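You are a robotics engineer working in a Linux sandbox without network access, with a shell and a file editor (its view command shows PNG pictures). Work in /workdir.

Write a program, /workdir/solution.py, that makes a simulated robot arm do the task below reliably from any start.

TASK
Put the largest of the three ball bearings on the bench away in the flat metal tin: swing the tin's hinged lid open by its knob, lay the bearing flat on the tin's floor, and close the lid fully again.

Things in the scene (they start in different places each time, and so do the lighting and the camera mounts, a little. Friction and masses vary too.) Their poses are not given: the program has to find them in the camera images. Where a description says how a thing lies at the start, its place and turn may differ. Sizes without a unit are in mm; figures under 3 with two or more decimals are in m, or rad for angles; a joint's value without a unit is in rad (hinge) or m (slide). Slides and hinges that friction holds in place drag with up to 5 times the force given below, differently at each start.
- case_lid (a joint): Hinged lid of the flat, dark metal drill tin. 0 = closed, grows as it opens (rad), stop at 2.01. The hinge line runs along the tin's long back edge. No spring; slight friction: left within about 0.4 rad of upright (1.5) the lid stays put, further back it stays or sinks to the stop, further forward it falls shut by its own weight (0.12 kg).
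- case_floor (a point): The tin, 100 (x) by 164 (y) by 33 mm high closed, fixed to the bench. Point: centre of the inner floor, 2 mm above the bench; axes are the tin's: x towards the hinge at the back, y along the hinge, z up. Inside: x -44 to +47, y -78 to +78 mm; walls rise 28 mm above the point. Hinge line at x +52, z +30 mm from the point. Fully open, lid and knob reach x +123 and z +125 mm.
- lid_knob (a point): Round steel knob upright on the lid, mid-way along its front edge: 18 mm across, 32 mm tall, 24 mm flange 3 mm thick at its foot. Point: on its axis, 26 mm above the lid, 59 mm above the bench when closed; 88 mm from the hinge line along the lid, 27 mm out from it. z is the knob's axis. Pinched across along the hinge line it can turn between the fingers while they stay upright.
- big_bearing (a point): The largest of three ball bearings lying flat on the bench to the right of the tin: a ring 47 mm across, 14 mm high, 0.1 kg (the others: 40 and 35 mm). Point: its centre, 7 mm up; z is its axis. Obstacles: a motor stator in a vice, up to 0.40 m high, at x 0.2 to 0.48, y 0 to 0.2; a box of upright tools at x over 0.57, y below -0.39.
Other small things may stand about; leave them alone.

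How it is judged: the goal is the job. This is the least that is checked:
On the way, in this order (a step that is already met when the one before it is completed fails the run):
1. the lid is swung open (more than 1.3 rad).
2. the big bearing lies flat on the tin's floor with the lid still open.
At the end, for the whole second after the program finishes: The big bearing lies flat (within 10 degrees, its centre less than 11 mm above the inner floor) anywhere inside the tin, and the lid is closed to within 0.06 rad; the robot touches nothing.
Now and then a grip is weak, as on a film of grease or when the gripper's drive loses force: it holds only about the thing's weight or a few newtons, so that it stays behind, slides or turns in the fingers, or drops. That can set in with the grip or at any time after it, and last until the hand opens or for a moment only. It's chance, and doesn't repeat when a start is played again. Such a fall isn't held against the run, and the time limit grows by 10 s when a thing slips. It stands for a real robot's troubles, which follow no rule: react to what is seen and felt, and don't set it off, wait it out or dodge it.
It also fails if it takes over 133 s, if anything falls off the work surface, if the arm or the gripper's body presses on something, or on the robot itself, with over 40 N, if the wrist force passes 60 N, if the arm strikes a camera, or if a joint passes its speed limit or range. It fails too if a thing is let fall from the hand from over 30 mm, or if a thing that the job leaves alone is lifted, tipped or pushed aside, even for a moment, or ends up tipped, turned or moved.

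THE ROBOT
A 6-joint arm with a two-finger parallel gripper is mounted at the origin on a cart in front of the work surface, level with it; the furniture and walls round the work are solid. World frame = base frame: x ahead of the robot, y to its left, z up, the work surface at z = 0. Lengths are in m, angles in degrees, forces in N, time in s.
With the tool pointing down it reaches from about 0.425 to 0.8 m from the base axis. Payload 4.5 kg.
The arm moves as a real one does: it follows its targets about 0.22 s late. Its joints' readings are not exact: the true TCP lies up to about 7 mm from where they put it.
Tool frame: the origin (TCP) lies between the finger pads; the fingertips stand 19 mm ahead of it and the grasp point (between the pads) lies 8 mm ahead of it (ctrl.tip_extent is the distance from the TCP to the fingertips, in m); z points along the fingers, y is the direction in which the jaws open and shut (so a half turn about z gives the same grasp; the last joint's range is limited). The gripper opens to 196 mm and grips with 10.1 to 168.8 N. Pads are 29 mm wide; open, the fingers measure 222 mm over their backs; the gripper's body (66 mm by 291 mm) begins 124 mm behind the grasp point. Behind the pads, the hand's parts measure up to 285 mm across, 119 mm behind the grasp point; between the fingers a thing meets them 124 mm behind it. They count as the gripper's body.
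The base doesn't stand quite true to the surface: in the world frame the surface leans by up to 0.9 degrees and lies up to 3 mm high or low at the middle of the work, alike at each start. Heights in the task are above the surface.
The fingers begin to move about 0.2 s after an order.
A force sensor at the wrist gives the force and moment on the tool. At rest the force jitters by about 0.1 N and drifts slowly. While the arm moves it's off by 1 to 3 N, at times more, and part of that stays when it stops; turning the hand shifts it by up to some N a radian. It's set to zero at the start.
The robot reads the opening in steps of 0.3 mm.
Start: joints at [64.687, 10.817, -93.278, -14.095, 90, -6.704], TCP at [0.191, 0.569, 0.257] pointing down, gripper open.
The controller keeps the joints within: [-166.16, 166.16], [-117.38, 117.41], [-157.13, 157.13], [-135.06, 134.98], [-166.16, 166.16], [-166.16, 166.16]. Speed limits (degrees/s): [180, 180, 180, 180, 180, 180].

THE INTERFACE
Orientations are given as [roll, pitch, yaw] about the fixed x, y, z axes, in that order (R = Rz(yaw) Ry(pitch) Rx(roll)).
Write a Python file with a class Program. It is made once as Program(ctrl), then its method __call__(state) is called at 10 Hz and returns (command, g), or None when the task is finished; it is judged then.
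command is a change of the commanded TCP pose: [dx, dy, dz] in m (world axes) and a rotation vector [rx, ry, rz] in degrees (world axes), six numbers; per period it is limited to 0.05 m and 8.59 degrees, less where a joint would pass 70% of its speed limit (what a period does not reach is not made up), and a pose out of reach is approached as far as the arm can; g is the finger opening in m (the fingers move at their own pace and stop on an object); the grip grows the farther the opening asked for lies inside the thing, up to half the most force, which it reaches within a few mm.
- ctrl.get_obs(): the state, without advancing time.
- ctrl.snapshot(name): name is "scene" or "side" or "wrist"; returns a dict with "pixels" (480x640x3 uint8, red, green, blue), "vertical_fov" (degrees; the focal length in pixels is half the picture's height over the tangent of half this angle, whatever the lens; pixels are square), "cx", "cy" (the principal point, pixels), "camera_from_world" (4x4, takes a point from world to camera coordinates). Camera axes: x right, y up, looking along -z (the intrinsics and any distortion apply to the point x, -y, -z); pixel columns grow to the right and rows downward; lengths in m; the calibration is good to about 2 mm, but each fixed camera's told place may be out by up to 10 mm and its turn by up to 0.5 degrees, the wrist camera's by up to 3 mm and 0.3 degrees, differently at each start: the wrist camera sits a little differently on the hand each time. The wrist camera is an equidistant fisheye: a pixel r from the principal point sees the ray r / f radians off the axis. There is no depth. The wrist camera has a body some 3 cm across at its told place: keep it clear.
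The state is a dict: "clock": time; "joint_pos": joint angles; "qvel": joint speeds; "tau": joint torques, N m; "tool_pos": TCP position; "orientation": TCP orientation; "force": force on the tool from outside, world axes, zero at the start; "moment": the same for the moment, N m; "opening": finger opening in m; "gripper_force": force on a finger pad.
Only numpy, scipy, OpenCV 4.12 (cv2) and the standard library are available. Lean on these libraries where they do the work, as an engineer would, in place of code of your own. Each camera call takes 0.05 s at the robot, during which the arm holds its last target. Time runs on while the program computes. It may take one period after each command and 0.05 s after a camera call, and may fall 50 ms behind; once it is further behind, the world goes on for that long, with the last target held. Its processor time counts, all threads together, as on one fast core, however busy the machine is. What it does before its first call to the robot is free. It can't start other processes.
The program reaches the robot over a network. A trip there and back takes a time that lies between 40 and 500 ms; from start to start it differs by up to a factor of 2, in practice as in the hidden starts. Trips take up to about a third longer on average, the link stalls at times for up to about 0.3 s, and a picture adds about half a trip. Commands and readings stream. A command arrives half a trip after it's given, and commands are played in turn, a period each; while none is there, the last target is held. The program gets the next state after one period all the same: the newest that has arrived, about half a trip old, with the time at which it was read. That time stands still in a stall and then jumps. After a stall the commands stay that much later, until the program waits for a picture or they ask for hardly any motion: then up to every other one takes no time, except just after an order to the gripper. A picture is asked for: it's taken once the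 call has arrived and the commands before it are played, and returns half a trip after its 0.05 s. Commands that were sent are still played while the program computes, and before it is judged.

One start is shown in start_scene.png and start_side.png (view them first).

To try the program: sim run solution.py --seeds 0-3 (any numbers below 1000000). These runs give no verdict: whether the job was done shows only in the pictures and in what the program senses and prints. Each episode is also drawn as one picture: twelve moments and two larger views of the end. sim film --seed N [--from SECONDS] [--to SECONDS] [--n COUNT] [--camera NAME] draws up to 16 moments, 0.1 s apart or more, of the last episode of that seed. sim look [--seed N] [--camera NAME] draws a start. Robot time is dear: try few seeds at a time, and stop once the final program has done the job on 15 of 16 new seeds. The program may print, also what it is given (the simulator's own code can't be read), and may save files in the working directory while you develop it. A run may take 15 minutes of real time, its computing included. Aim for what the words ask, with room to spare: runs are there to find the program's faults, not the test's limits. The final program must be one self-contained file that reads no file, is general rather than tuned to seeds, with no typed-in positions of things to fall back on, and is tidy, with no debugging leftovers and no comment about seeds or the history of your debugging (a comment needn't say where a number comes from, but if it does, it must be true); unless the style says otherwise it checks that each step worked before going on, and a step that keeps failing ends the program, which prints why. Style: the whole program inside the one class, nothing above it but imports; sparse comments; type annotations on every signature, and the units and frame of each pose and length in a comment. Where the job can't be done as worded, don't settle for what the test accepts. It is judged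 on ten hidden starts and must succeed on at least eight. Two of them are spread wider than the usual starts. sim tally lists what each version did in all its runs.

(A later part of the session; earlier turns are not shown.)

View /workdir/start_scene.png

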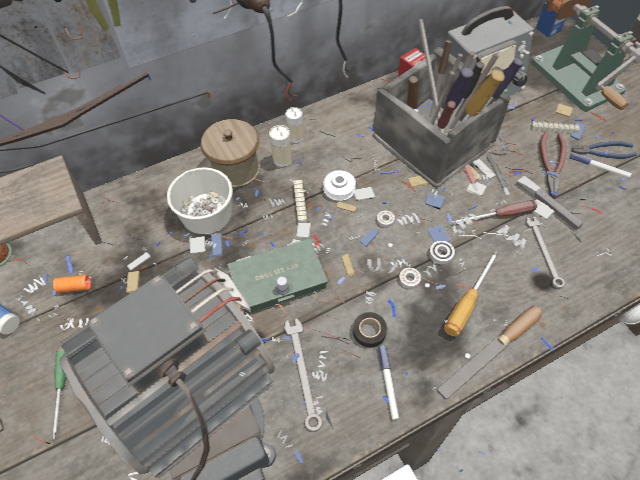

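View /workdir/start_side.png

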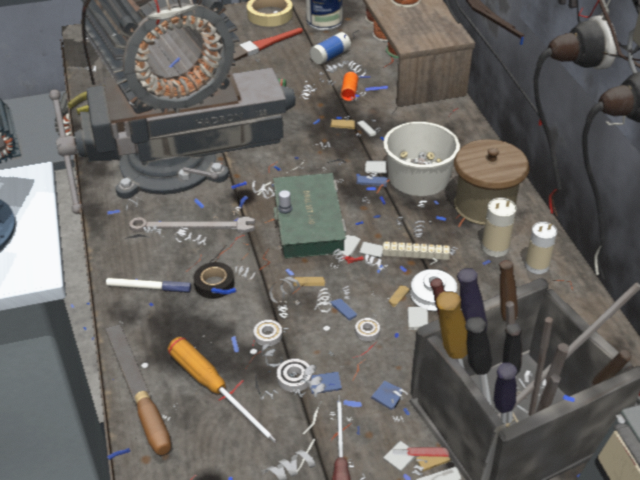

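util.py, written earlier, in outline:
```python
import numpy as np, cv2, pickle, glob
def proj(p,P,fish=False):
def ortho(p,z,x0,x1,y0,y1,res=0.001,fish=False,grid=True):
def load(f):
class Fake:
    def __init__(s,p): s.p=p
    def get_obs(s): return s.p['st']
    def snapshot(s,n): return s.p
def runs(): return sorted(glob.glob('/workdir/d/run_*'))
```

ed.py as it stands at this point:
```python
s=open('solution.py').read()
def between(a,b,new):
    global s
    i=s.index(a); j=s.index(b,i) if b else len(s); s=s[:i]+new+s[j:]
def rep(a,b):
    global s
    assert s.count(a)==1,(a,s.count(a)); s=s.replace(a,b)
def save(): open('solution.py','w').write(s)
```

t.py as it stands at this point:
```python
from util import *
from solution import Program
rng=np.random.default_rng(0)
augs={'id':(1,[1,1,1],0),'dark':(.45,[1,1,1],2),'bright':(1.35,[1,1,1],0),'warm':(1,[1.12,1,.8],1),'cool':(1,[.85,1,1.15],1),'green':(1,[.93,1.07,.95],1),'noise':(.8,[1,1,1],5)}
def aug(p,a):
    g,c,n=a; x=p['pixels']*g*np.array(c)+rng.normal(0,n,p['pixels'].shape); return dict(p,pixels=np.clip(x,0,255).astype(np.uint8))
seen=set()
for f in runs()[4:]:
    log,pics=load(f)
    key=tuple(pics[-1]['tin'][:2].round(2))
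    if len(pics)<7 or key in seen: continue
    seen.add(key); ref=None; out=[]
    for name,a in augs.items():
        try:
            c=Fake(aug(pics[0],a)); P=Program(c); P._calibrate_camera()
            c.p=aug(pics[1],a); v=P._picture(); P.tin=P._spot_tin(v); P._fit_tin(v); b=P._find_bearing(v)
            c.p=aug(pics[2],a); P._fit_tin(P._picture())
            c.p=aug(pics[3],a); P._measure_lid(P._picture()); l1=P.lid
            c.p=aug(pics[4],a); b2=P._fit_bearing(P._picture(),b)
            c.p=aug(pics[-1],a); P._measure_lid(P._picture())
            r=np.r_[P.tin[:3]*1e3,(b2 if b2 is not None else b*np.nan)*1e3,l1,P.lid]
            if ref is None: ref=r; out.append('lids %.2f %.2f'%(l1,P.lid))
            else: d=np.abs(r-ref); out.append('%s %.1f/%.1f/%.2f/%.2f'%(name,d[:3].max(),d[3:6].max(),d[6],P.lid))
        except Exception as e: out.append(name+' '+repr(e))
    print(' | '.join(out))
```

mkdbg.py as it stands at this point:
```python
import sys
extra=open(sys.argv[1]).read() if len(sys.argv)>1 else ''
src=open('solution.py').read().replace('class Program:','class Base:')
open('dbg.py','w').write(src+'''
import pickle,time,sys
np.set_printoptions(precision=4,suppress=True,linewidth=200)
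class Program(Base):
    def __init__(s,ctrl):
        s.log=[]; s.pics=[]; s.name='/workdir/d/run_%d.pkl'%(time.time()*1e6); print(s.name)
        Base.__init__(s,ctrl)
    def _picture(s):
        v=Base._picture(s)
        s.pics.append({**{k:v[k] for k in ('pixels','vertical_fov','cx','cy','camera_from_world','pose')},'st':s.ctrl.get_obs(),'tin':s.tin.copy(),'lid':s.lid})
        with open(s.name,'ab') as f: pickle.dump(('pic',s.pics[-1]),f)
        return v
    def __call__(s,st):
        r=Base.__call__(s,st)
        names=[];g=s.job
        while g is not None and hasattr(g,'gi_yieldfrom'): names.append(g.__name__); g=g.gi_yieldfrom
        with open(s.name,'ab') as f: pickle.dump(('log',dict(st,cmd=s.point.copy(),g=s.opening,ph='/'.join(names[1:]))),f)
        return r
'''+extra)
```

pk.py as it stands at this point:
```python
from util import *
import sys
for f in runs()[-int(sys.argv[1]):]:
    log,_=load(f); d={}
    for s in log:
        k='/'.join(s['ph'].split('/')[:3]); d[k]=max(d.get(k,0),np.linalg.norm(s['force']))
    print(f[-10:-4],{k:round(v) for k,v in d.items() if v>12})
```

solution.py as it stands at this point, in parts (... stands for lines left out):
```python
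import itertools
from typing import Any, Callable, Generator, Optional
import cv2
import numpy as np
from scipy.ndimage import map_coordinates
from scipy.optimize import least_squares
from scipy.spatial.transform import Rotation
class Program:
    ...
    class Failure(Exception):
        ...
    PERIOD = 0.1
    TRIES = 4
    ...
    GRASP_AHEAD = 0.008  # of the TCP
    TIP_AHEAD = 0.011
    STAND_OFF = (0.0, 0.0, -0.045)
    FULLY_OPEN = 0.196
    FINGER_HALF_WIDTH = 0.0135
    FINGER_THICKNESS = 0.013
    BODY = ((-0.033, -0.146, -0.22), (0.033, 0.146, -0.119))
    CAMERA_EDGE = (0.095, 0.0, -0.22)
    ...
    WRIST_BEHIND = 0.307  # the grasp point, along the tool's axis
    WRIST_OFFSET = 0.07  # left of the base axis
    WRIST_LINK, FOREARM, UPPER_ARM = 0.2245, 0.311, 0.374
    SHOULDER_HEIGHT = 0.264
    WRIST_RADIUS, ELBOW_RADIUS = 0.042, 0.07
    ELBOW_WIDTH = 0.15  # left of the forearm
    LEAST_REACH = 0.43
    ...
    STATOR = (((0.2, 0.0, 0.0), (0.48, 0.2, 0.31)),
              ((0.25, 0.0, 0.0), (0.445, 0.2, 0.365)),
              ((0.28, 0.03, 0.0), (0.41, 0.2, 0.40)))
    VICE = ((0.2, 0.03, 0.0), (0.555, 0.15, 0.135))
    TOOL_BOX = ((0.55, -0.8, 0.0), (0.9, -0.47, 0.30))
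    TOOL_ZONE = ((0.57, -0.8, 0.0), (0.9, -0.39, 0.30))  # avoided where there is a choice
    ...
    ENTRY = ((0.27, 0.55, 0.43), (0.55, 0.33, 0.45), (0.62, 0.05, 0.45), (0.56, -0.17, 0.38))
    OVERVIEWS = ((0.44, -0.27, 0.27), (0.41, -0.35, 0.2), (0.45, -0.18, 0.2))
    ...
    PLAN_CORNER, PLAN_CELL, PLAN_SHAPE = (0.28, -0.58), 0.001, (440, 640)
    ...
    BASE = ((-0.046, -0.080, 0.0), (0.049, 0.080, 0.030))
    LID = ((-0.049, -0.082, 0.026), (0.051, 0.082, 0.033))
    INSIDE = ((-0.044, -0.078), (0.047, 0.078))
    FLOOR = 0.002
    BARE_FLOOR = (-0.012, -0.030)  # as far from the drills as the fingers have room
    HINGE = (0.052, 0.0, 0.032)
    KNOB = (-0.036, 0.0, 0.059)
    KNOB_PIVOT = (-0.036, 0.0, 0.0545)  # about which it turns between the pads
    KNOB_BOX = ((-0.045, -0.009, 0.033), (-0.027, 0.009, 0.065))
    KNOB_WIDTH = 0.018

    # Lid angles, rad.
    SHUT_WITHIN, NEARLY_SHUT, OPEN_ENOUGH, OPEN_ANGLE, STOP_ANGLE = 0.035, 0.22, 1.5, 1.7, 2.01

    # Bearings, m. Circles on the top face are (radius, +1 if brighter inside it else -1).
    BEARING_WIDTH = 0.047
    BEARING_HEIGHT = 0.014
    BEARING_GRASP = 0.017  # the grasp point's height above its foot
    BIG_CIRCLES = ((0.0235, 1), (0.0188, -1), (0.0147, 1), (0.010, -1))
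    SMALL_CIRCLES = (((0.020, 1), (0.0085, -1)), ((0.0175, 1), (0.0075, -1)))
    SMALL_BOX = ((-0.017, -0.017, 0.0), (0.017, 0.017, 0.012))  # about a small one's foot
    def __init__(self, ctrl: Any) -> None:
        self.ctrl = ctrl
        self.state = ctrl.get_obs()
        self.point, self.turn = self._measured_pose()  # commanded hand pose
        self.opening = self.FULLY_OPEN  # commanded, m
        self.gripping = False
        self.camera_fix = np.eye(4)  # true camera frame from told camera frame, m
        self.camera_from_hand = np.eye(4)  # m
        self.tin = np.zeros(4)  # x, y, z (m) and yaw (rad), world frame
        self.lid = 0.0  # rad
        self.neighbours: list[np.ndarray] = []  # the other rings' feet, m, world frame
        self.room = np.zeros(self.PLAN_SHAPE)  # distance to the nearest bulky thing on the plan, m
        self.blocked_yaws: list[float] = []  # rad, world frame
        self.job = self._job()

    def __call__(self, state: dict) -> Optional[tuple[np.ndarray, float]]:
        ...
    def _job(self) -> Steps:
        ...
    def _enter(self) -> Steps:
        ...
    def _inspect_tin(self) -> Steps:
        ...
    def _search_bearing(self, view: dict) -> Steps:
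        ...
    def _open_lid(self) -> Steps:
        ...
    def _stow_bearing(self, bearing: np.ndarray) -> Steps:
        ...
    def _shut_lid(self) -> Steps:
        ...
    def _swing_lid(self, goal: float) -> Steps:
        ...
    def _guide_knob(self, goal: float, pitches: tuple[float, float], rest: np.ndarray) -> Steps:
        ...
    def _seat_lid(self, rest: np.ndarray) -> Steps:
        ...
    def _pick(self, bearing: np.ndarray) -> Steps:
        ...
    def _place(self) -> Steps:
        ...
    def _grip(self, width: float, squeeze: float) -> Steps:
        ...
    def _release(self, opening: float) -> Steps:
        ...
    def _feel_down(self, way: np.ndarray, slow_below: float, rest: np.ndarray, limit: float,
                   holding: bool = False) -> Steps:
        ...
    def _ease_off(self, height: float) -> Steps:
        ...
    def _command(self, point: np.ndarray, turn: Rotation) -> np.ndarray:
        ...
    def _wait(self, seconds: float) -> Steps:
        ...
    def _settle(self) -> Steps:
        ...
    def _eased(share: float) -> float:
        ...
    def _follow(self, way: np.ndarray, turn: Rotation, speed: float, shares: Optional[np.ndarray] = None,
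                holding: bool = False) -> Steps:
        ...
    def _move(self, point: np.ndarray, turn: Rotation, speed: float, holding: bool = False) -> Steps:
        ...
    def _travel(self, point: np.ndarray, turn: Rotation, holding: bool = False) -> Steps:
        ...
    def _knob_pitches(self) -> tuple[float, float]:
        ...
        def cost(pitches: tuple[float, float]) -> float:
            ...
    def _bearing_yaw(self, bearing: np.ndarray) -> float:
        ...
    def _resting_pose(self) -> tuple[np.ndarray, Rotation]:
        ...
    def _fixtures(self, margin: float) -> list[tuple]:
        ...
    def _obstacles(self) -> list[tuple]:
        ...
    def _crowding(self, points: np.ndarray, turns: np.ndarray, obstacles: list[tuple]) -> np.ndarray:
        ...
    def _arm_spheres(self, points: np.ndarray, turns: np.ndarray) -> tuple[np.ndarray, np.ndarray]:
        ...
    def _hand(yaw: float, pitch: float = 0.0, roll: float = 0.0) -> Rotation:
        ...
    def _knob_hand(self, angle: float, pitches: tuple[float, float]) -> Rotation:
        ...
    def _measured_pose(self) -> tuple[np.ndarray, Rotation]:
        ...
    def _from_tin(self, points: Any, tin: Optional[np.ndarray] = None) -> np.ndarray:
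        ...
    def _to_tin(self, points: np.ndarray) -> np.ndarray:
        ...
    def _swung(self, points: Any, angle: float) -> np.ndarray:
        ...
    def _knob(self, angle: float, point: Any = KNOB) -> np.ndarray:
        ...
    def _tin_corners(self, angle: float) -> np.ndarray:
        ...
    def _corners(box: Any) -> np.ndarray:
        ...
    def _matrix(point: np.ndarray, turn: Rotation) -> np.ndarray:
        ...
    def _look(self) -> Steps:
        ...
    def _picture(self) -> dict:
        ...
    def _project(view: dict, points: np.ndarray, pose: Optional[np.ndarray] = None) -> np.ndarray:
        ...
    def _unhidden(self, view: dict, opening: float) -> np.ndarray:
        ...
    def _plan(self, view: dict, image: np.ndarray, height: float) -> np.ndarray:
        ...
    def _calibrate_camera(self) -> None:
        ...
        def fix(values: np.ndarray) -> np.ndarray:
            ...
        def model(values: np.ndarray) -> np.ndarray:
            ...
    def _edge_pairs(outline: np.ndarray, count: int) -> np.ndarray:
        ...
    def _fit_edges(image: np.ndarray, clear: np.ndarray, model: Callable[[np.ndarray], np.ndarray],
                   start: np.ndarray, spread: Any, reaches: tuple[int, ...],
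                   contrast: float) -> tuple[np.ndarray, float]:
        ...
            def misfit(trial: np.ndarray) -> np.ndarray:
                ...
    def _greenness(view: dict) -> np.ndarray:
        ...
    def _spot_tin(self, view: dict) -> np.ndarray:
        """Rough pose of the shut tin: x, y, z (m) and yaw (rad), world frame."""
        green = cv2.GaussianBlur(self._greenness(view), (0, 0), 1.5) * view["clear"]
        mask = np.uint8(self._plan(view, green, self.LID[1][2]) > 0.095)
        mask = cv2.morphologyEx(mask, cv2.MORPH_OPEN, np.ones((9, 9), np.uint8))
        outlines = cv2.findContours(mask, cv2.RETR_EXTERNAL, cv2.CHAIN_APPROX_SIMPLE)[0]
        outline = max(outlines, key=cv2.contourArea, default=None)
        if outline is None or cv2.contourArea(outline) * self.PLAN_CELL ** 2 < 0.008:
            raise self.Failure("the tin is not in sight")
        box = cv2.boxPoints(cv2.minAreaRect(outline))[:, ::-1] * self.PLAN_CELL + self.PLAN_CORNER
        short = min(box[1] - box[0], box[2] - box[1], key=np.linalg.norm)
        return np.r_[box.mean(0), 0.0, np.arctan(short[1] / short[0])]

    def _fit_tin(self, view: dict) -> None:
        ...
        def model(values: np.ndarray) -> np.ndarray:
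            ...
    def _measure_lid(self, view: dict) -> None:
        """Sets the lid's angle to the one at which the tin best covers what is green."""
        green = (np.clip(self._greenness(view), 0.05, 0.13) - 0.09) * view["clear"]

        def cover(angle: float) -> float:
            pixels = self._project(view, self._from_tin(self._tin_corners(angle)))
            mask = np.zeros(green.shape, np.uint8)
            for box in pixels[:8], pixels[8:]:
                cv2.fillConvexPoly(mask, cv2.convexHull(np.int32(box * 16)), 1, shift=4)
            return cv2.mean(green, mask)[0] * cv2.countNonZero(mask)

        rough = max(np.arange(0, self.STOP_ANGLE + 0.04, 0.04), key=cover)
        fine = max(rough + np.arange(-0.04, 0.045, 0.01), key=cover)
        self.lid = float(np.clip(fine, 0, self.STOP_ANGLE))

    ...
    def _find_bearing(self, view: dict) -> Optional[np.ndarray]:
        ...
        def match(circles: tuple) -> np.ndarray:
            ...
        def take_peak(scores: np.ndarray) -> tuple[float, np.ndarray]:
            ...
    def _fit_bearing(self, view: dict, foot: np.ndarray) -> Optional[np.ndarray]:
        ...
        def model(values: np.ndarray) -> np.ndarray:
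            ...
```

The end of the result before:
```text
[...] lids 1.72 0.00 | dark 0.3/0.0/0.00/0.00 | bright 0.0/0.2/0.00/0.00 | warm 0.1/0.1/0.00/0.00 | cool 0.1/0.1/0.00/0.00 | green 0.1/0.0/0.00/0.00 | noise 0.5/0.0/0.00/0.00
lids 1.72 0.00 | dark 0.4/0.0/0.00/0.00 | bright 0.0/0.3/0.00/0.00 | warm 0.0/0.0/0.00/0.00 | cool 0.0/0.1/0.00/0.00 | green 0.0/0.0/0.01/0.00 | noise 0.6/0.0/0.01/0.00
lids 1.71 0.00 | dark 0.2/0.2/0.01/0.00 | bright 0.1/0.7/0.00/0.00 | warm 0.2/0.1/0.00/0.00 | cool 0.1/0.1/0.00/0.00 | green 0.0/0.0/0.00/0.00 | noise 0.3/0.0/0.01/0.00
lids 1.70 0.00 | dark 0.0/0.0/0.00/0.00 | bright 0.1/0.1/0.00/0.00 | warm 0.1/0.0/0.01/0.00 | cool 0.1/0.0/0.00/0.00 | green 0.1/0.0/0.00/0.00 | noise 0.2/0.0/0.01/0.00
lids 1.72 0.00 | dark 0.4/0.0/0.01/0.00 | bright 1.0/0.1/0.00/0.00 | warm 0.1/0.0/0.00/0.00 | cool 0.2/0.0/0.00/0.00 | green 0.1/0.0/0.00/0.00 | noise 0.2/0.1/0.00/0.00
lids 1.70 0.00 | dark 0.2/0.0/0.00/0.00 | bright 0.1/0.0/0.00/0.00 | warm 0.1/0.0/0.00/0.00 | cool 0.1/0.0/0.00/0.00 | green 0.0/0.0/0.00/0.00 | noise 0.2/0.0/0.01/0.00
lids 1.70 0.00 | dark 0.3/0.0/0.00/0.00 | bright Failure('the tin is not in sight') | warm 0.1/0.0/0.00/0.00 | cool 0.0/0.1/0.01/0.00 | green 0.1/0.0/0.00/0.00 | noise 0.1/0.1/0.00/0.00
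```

```bash
cd /workdir; cat > t2.py <<'E'
from util import *
from solution import Program
seen=set(); ims=[]
for f in runs()[4:]:
    log,pics=load(f)
    key=tuple(pics[-1]['tin'][:2].round(2))
    if len(pics)<7 or key in seen: continue
    seen.add(key); c=Fake(pics[0]); P=Program(c); P._calibrate_camera(); P.tin=pics[-1]['tin']; o=[]
    for k in (1,2,-1):
        c.p=pics[k]; v=P._picture(); b=v['log']-np.median(v['log'][:240:4,::4],axis=(0,1)); g=np.minimum(b[...,1]-b[...,0],b[...,1]-b[...,2]+.15)
        m=np.zeros(g.shape,np.uint8); cv2.fillConvexPoly(m,cv2.convexHull(np.int32(P._project(v,P._from_tin(P._tin_corners(0)[8:])))),1); m=m>0
        o.append('%s %s'%(np.median(v['pixels'][m],0).astype(int),np.percentile(g[m],[25,50]).round(2)))
        if k==1: o.append('bg %s'%np.percentile(g[~m&(v['clear']>0)],[50,90,97]).round(2)); ims.append(v['pixels'][:320,:,::-1])
    print(f[-10:-4],*o)
montage(ims,3)
E
python3 t2.py
```

View /workdir/o.png

```text
735837 [168 186 166] [0.14 0.16] bg [0.02 0.06 0.06] [88 97 88] [0.13 0.14] [164 182 163] [0.14 0.15]
825948 [174 185 159] [0.14 0.15] bg [0.01 0.05 0.07] [87 92 81] [0.12 0.13] [167 177 153] [0.14 0.15]
086691 [175 192 169] [0.14 0.15] bg [0.01 0.05 0.06] [86 94 84] [0.13 0.14] [168 184 161] [0.14 0.16]
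149195 [175 192 169] [0.14 0.16] bg [0.01 0.05 0.07] [121 124 108] [0.13 0.15] [171 187 165] [0.15 0.16]
109311 [168 182 162] [0.14 0.16] bg [0.01 0.06 0.07] [143 155 138] [0.14 0.16] [163 176 157] [0.14 0.15]
122213 [108 116 101] [0.13 0.15] bg [0.01 0.04 0.06] [100 108  94] [0.14 0.15] [141 139 124] [0.13 0.15]
179410 [166 180 159] [0.12 0.14] bg [0.01 0.05 0.06] [166 181 161] [0.13 0.14] [156 169 150] [0.12 0.14]
193716 [179 196 173] [0.14 0.16] bg [0.01 0.05 0.07] [74 81 72] [0.13 0.15] [169 185 164] [0.15 0.16]
728608 [172 183 162] [0.13 0.14] bg [0.01 0.05 0.07] [111 118 106] [0.13 0.14] [ 97 103  92] [0.11 0.13]
732182 [166 186 166] [0.14 0.15] bg [0.01 0.05 0.06] [165 185 165] [0.14 0.15] [167 187 168] [0.14 0.15]
736064 [191 208 179] [0.14 0.15] bg [0.01 0.06 0.07] [170 184 159] [0.13 0.15] [181 198 170] [0.14 0.16]
```

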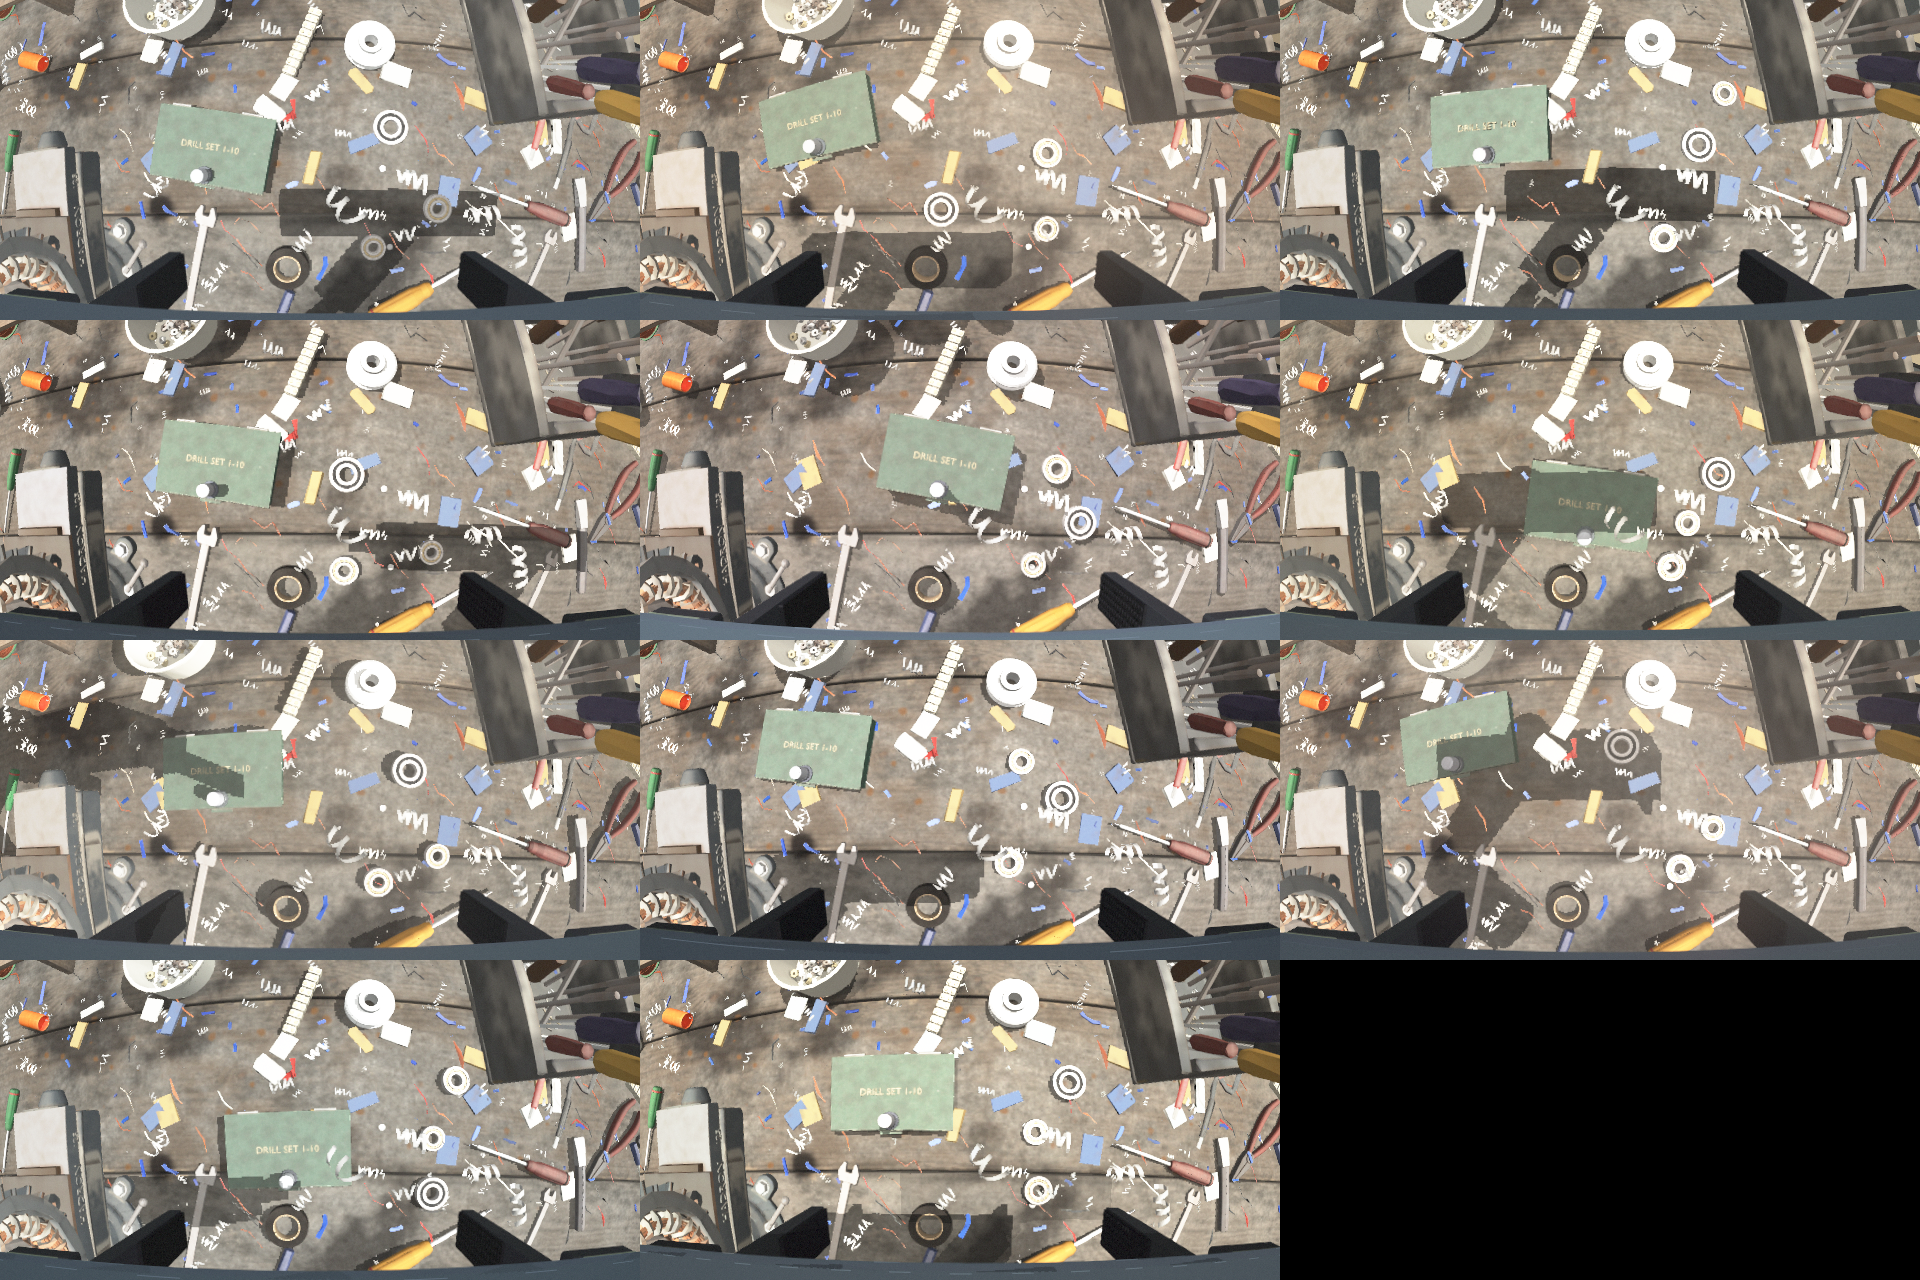

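```bash
cd /workdir; cat > e8.py <<'E'
from ed import *
import ed
rep('''        mask = np.uint8(self._plan(view, green, self.LID[1][2]) > 0.095)
''','''        plan = self._plan(view, green, self.LID[1][2])
        self.paint = max(0.075, (cv2.blur(plan, (60, 60)).max() + 0.035) / 2)
        mask = np.uint8(plan > self.paint)
''')
rep('''green = (np.clip(self._greenness(view), 0.05, 0.13) - 0.09) * view["clear"]''','''green = np.clip(self._greenness(view) - self.paint, -0.04, 0.04) * view["clear"]''')
rep('''        self.lid = 0.0  # rad
''','''        self.lid = 0.0  # rad
        self.paint = 0.09  # greenness above which a pixel is taken for the tin
''')
save()
E
python3 e8.py; python3 t.py | cut -c1-200; python3 mkdbg.py x_slip.py; sim run dbg.py --seeds 1,12; python3 pk.py 2
```

```text
lids 1.73 0.00 | dark 0.3/0.2/0.00/0.00 | bright 0.0/1.0/0.00/0.00 | warm 0.1/0.2/0.00/0.00 | cool 0.1/0.1/0.00/0.00 | green 0.1/0.1/0.00/0.00 | noise 0.4/0.0/0.00/0.00
lids 1.74 0.00 | dark 0.1/0.1/0.00/0.00 | bright 0.0/0.3/0.00/0.01 | warm 0.1/0.1/0.00/0.00 | cool 0.0/0.1/0.00/0.00 | green 0.1/0.0/0.00/0.00 | noise 3.9/0.1/0.04/0.00
lids 1.74 0.00 | dark 0.2/0.1/0.01/0.01 | bright 0.1/0.0/0.00/0.00 | warm 0.0/0.0/0.00/0.00 | cool 0.1/0.0/0.01/0.00 | green 0.1/0.0/0.01/0.00 | noise 0.2/0.0/0.01/0.00
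lids 1.73 0.00 | dark 0.2/0.0/0.00/0.00 | bright 0.0/0.0/0.00/0.00 | warm 0.2/0.0/0.00/0.00 | cool 0.1/0.0/0.00/0.00 | green 0.0/0.0/0.00/0.00 | noise 0.3/0.0/0.00/0.00
lids 1.72 0.00 | dark 0.3/0.0/0.00/0.00 | bright 0.0/0.2/0.00/0.00 | warm 0.1/0.1/0.00/0.00 | cool 0.1/0.1/0.00/0.00 | green 0.1/0.0/0.00/0.00 | noise 0.4/0.0/0.00/0.00
lids 1.72 0.00 | dark 0.4/0.0/0.01/0.00 | bright 0.0/0.3/0.00/0.00 | warm 0.0/0.0/0.00/0.00 | cool 0.0/0.1/0.00/0.00 | green 0.0/0.0/0.01/0.00 | noise 0.6/0.0/0.01/0.00
lids 1.71 0.00 | dark 0.2/0.2/0.00/0.00 | bright 0.1/0.7/0.00/0.00 | warm 0.2/0.1/0.00/0.00 | cool 0.1/0.1/0.00/0.00 | green 0.0/0.0/0.00/0.00 | noise 0.3/0.0/0.01/0.00
lids 1.70 0.00 | dark 0.0/0.0/0.00/0.00 | bright 0.1/0.1/0.00/0.00 | warm 0.1/0.0/0.01/0.00 | cool 0.1/0.0/0.00/0.00 | green 0.1/0.0/0.00/0.00 | noise 0.2/0.0/0.01/0.00
lids 1.72 0.00 | dark 0.4/0.0/0.01/0.00 | bright 1.0/0.1/0.00/0.00 | warm 0.1/0.0/0.00/0.00 | cool 0.2/0.0/0.00/0.00 | green 0.1/0.0/0.00/0.00 | noise 0.2/0.1/0.00/0.00
lids 1.70 0.00 | dark 0.2/0.0/0.00/0.00 | bright 0.1/0.0/0.00/0.00 | warm 0.1/0.0/0.00/0.00 | cool 0.1/0.0/0.00/0.00 | green 0.0/0.0/0.00/0.00 | noise 0.2/0.0/0.01/0.00
lids 1.70 0.00 | dark 0.3/0.0/0.00/0.00 | bright Failure('the tin is not in sight') | warm 0.1/0.0/0.00/0.00 | cool 0.0/0.1/0.01/0.00 | green 0.1/0.0/0.00/0.00 | noise 0.1/0.1/0.01/0.00
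seed 1: ran (95.81 s, 0.49 s of it while the program computed)
  peaks (forces smoothed over 0.04 s; joint_speed as a share of its limit): {'wrist_N': 13.85, 'joint_speed': 0.3}
  printed:
    /workdir/d/run_1799220456417709.pkl
    tin [ 0.5743 -0.0708 -0.0116  0.172 ]
    bearing [ 0.4479 -0.2434 -0.0079] [-0.1541 -0.1484  0.0037]
    tin [ 0.5724 -0.0738 -0.0058  0.1714]
    13.9 FAULT ('open', 0.7)
    No firm grip on the knob.
    20.2 lid 1.30
    The lid is at 1.30 rad, not open.
    31.1 lid 1.70
    41.2 FAULT ('carry', 0.2)
    The bearing slipped out of the fingers.
    45.6 lid 1.70
    bearing None None
    bearing [ 0.4519 -0.2499 -0.0065] [-0.1488 -0.153  -0.0007]
    71.5 lid 1.70
    bearing [ 0.5652 -0.1022 -0.0064] [-0.012  -0.0267 -0.0006]
    79.0 FAULT ('shut', 1.0)
    93.5 lid 0.03
    Done: the bearing is in the tin and the lid is shut.
seed 12: ran (77.03 s, 0.34 s of it while the program computed)
  peaks (forces smoothed over 0.04 s; joint_speed as a share of its limit): {'wrist_N': 11.12, 'joint_speed': 0.23}
  printed:
    /workdir/d/run_1799220456904090.pkl
    tin [ 0.573  -0.062  -0.0114 -0.1369]
    bearing [ 0.5287 -0.2461 -0.0066] [-0.0188 -0.1885  0.0047]
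    tin [ 0.5711 -0.0646 -0.0065 -0.1365]
    12.8 FAULT ('open', 0.7)
    No firm grip on the knob.
    17.7 lid 0.91
    The lid is at 0.91 rad, not open.
    28.3 lid 1.68
    37.7 FAULT ('carry', 0.2)
    The bearing slipped out of the fingers.
    41.5 lid 1.68
    bearing [ 0.5293 -0.2415 -0.0063] [-0.0173 -0.1809  0.0002]
    63.5 lid 1.68
    bearing [ 0.5556 -0.0881 -0.006 ] [-0.0121 -0.0254  0.0005]
    70.3 FAULT ('shut', 1.0)
    No firm grip on the knob.
    75.1 lid 0.00
    Done: the bearing is in the tin and the lid is shut.
seed 1 drawn, picture: /workdir/pics/film_30_1.png
seed 12 drawn, picture: /workdir/pics/film_30_12.png
2 run
417709 {'_shut_lid/_swing_lid/_guide_knob': 13}
904090 {}
```

```bash
cd /workdir; sed -i 's/STOP_ANGLE = 0.035, 0.22/STOP_ANGLE = 0.025, 0.22/' solution.py; sim run solution.py --seeds 1000-1007
```

```text
seed 1000: ran (65.42 s, 0.28 s of it while the program computed)
  peaks (forces smoothed over 0.04 s; joint_speed as a share of its limit): {'wrist_N': 25.96, 'joint_speed': 0.26}
  printed:
    Done: the bearing is in the tin and the lid is shut.
seed 1001: ran (68.03 s, 0.38 s of it while the program computed)
  peaks (forces smoothed over 0.04 s; joint_speed as a share of its limit): {'wrist_N': 24.98, 'joint_speed': 0.36}
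  printed:
    Done: the bearing is in the tin and the lid is shut.
seed 1002: ran (63.61 s, 0.26 s of it while the program computed)
  peaks (forces smoothed over 0.04 s; joint_speed as a share of its limit): {'wrist_N': 20.64, 'joint_speed': 0.23}
  printed:
    Done: the bearing is in the tin and the lid is shut.
seed 1003: ran (61.47 s, 0.31 s of it while the program computed)
  peaks (forces smoothed over 0.04 s; joint_speed as a share of its limit): {'wrist_N': 20.55, 'joint_speed': 0.23}
  printed:
    Done: the bearing is in the tin and the lid is shut.
seed 1004: ran (61.51 s, 0.26 s of it while the program computed)
  peaks (forces smoothed over 0.04 s; joint_speed as a share of its limit): {'wrist_N': 21.58, 'joint_speed': 0.24}
  printed:
    Done: the bearing is in the tin and the lid is shut.
seed 1005: ran (60.13 s, 0.33 s of it while the program computed)
  peaks (forces smoothed over 0.04 s; joint_speed as a share of its limit): {'wrist_N': 19.42, 'joint_speed': 0.25}
  printed:
    Done: the bearing is in the tin and the lid is shut.
seed 1006: ran (62.27 s, 0.28 s of it while the program computed)
  peaks (forces smoothed over 0.04 s; joint_speed as a share of its limit): {'wrist_N': 21.7, 'joint_speed': 0.24}
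  printed:
    Done: the bearing is in the tin and the lid is shut.
seed 1007: ran (72.88 s, 0.33 s of it while the program computed)
  peaks (forces smoothed over 0.04 s; joint_speed as a share of its limit): {'wrist_N': 21.79, 'joint_speed': 0.33}
  printed:
    No firm grip on the bearing.
    Done: the bearing is in the tin and the lid is shut.
seed 1000 drawn, picture: /workdir/pics/film_38_1000.png
seed 1001 drawn, picture: /workdir/pics/film_38_1001.png
seed 1002 drawn, picture: /workdir/pics/film_38_1002.png
seed 1003 drawn, picture: /workdir/pics/film_38_1003.png
seed 1004 drawn, picture: /workdir/pics/film_38_1004.png
seed 1005 drawn, picture: /workdir/pics/film_38_1005.png
seed 1006 drawn, picture: /workdir/pics/film_38_1006.png
seed 1007 drawn, picture: /workdir/pics/film_38_1007.png
8 run
```

```bash
cd /workdir; cat > ends.py <<'E'
from util import *
import sys,subprocess
ims=[]
for s in sys.argv[2:]:
    a=cv2.imread(subprocess.run(['sim','look','--seed',s,'--camera','side'],capture_output=True,text=True).stdout.split()[-1])
    b=cv2.resize(cv2.imread(sorted(glob.glob('pics/film_*_%s.png'%s))[-1])[675:,600:],(640,480))
    im=np.hstack([a[130:450,150:470],cv2.convertScaleAbs(b[130:450,150:470],alpha=1.5)]); cv2.putText(im,s,(5,20),0,.7,(0,255,255),2); ims.append(im)
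montage(ims,3,sys.argv[1])
E
python3 ends.py o.png $(seq 1000 1007); sim film --seed 1007 --from 24 --to 32 --n 12 --camera wrist
```

View /workdir/o.png

View /workdir/pics/part_6_1007.png

```text
picture: /workdir/pics/part_6_1007.png
```

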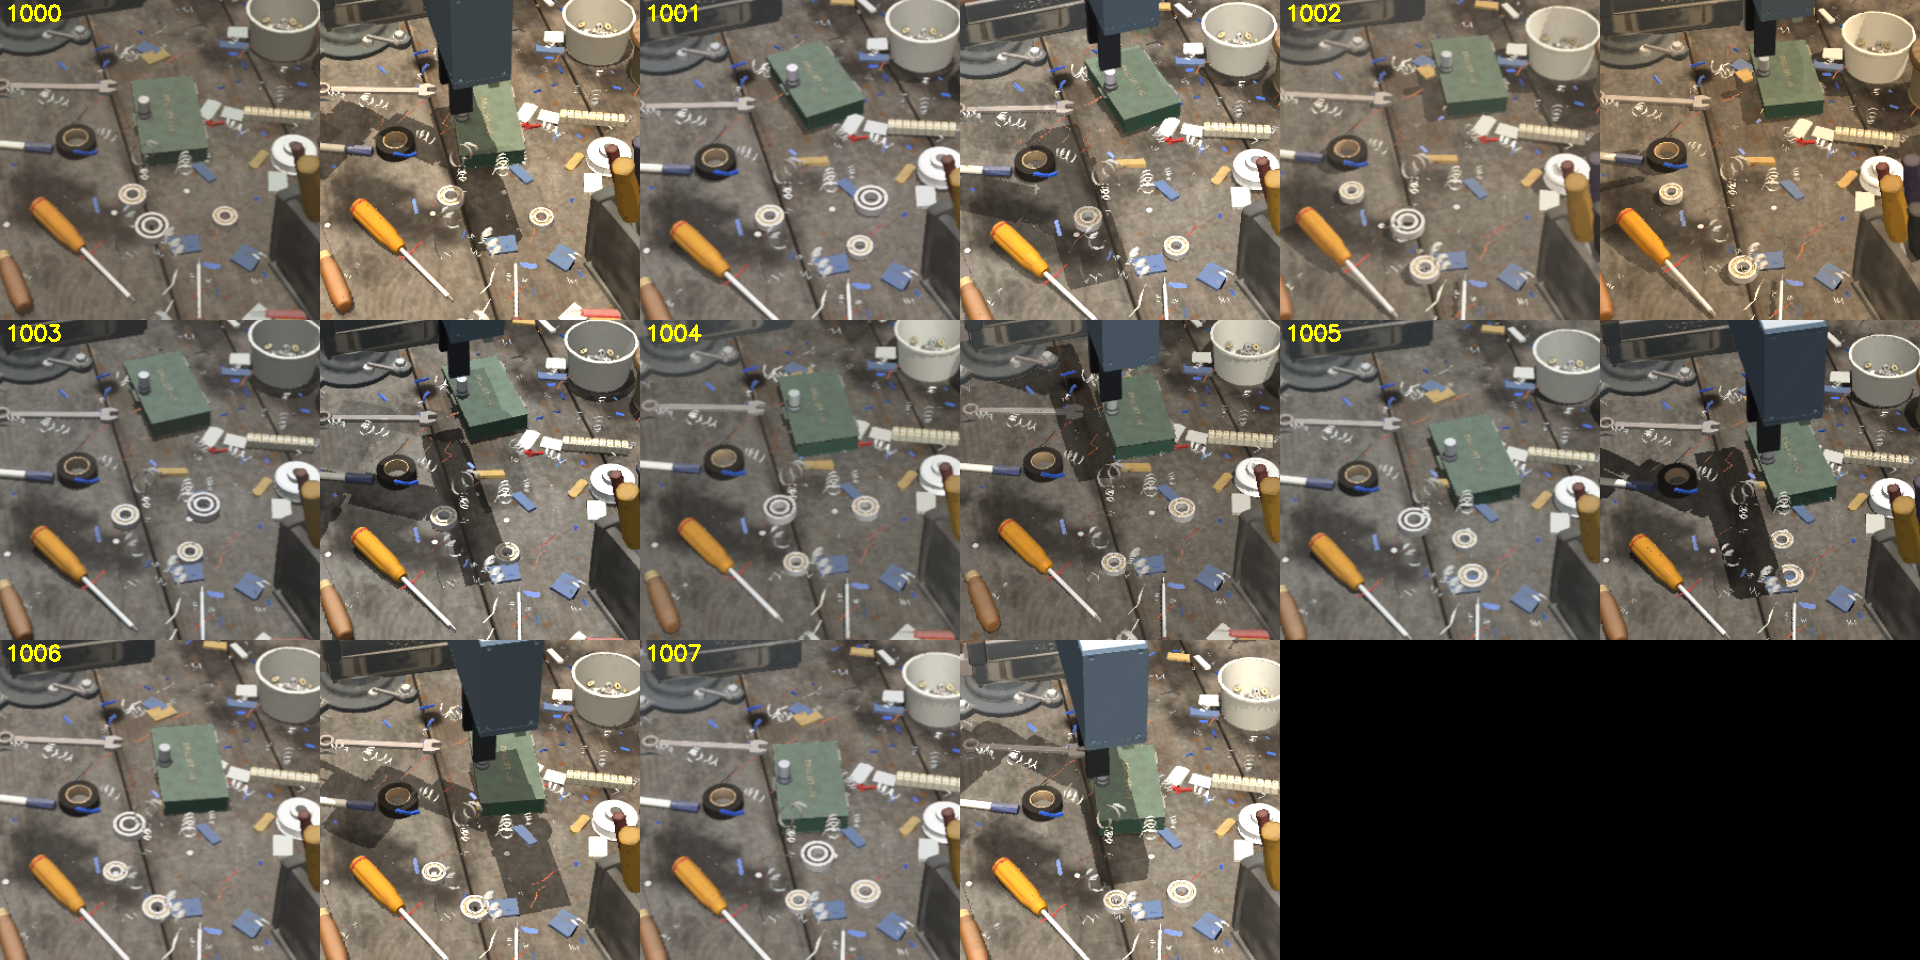

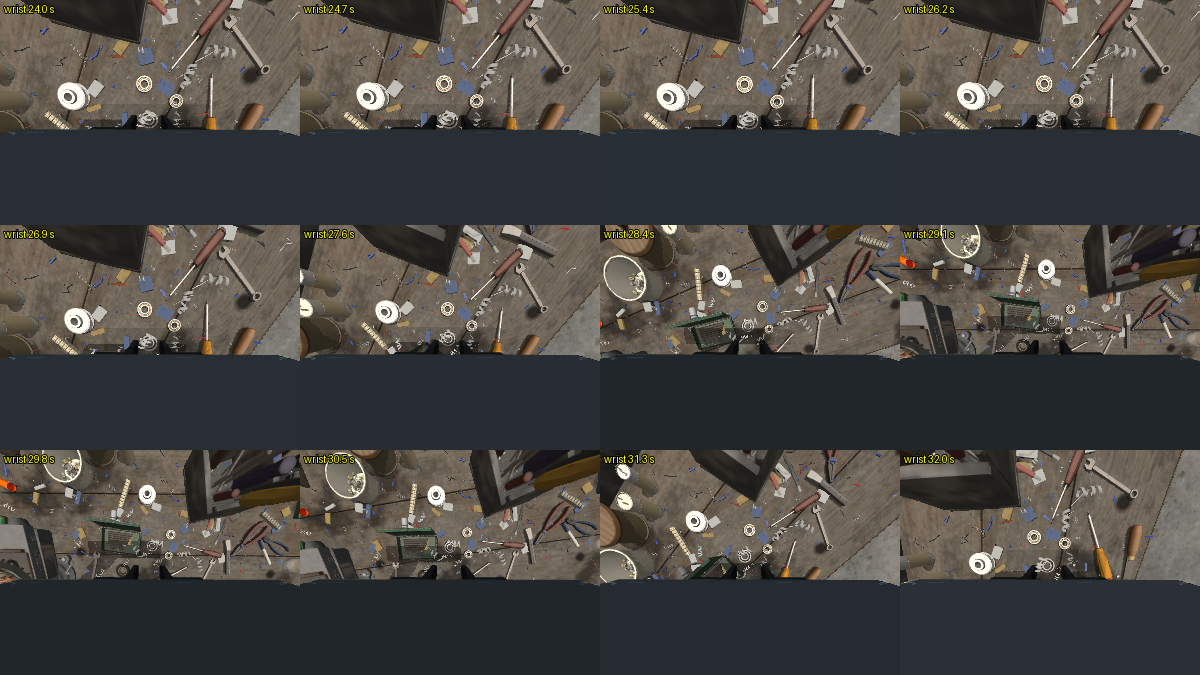

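```bash
cd /workdir; python3 mkdbg.py x_log.py; sim run dbg.py --seeds 1007; python3 -c "
from util import *
for f in runs()[-14:]:
    log,_=load(f); print([round(float(np.median([s['gripper_force'] for s in log if k in s['ph']] or [0])),1) for k in ('_guide_knob','_place')],end=' ')"; echo; sim run solution.py --seeds 1008-1015; python3 ends.py o.png $(seq 1008 1015)
```

View /workdir/o.png

```text
seed 1007: ran (72.83 s, 0.37 s of it while the program computed)
  peaks (forces smoothed over 0.04 s; joint_speed as a share of its limit): {'wrist_N': 22.02, 'joint_speed': 0.33}
  printed:
    /workdir/d/run_1799220755978528.pkl
    tin [ 0.4957 -0.2221 -0.0087 -0.1298]
    bearing [ 0.4792 -0.355  -0.0061] [ 0.0008 -0.1339  0.0026]
    tin [ 0.4951 -0.2221 -0.0064 -0.1314]
    18.4 lid 1.70
    No firm grip on the bearing.
    29.0 lid 1.70
    bearing [ 0.4796 -0.3541 -0.0073] [ 0.0019 -0.133  -0.0009]
    52.3 lid 1.70
    bearing [ 0.4796 -0.2495 -0.0056] [-0.0118 -0.0292  0.0008]
    71.0 lid 0.00
    Done: the bearing is in the tin and the lid is shut.
seed 1007 drawn, picture: /workdir/pics/film_39_1007.png
1 run
[16.9, 16.6] [17.0, 16.5] [17.0, 16.6] [17.4, 15.9] [17.3, 16.5] [17.1, 16.0] [17.3, 15.2] [17.1, 16.3] [17.1, 16.2] [17.0, 15.8] [16.7, 16.2] [17.1, 15.7] [17.2, 16.0] [17.5, 16.4] 
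seed 1008: ran (60.41 s, 0.25 s of it while the program computed)
  peaks (forces smoothed over 0.04 s; joint_speed as a share of its limit): {'wrist_N': 25.56, 'joint_speed': 0.24}
  printed:
    Done: the bearing is in the tin and the lid is shut.
seed 1009: ran (62.59 s, 0.28 s of it while the program computed)
  peaks (forces smoothed over 0.04 s; joint_speed as a share of its limit): {'wrist_N': 23.27, 'joint_speed': 0.24}
  printed:
    Done: the bearing is in the tin and the lid is shut.
seed 1010: ran (60.31 s, 0.28 s of it while the program computed)
  peaks (forces smoothed over 0.04 s; joint_speed as a share of its limit): {'wrist_N': 22.51, 'joint_speed': 0.25}
  printed:
    Done: the bearing is in the tin and the lid is shut.
seed 1011: ran (59.93 s, 0.26 s of it while the program computed)
  peaks (forces smoothed over 0.04 s; joint_speed as a share of its limit): {'wrist_N': 20.34, 'joint_speed': 0.23}
  printed:
    Done: the bearing is in the tin and the lid is shut.
seed 1012: ran (62.48 s, 0.26 s of it while the program computed)
  peaks (forces smoothed over 0.04 s; joint_speed as a share of its limit): {'wrist_N': 16.75, 'joint_speed': 0.25}
  printed:
    Done: the bearing is in the tin and the lid is shut.
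seed 1013: ran (62.54 s, 0.3 s of it while the program computed)
  peaks (forces smoothed over 0.04 s; joint_speed as a share of its limit): {'wrist_N': 18.12, 'joint_speed': 0.36}
  printed:
    Done: the bearing is in the tin and the lid is shut.
seed 1014: ran (63.87 s, 0.28 s of it while the program computed)
  peaks (forces smoothed over 0.04 s; joint_speed as a share of its limit): {'wrist_N': 20.14, 'joint_speed': 0.36}
  printed:
    Done: the bearing is in the tin and the lid is shut.
seed 1015: ran (63.44 s, 0.38 s of it while the program computed)
  peaks (forces smoothed over 0.04 s; joint_speed as a share of its limit): {'wrist_N': 23.77, 'joint_speed': 0.25}
  printed:
    Done: the bearing is in the tin and the lid is shut.
seed 1008 drawn, picture: /workdir/pics/film_47_1008.png
seed 1009 drawn, picture: /workdir/pics/film_47_1009.png
seed 1010 drawn, picture: /workdir/pics/film_47_1010.png
seed 1011 drawn, picture: /workdir/pics/film_47_1011.png
seed 1012 drawn, picture: /workdir/pics/film_47_1012.png
seed 1013 drawn, picture: /workdir/pics/film_47_1013.png
seed 1014 drawn, picture: /workdir/pics/film_47_1014.png
seed 1015 drawn, picture: /workdir/pics/film_47_1015.png
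8 run
```

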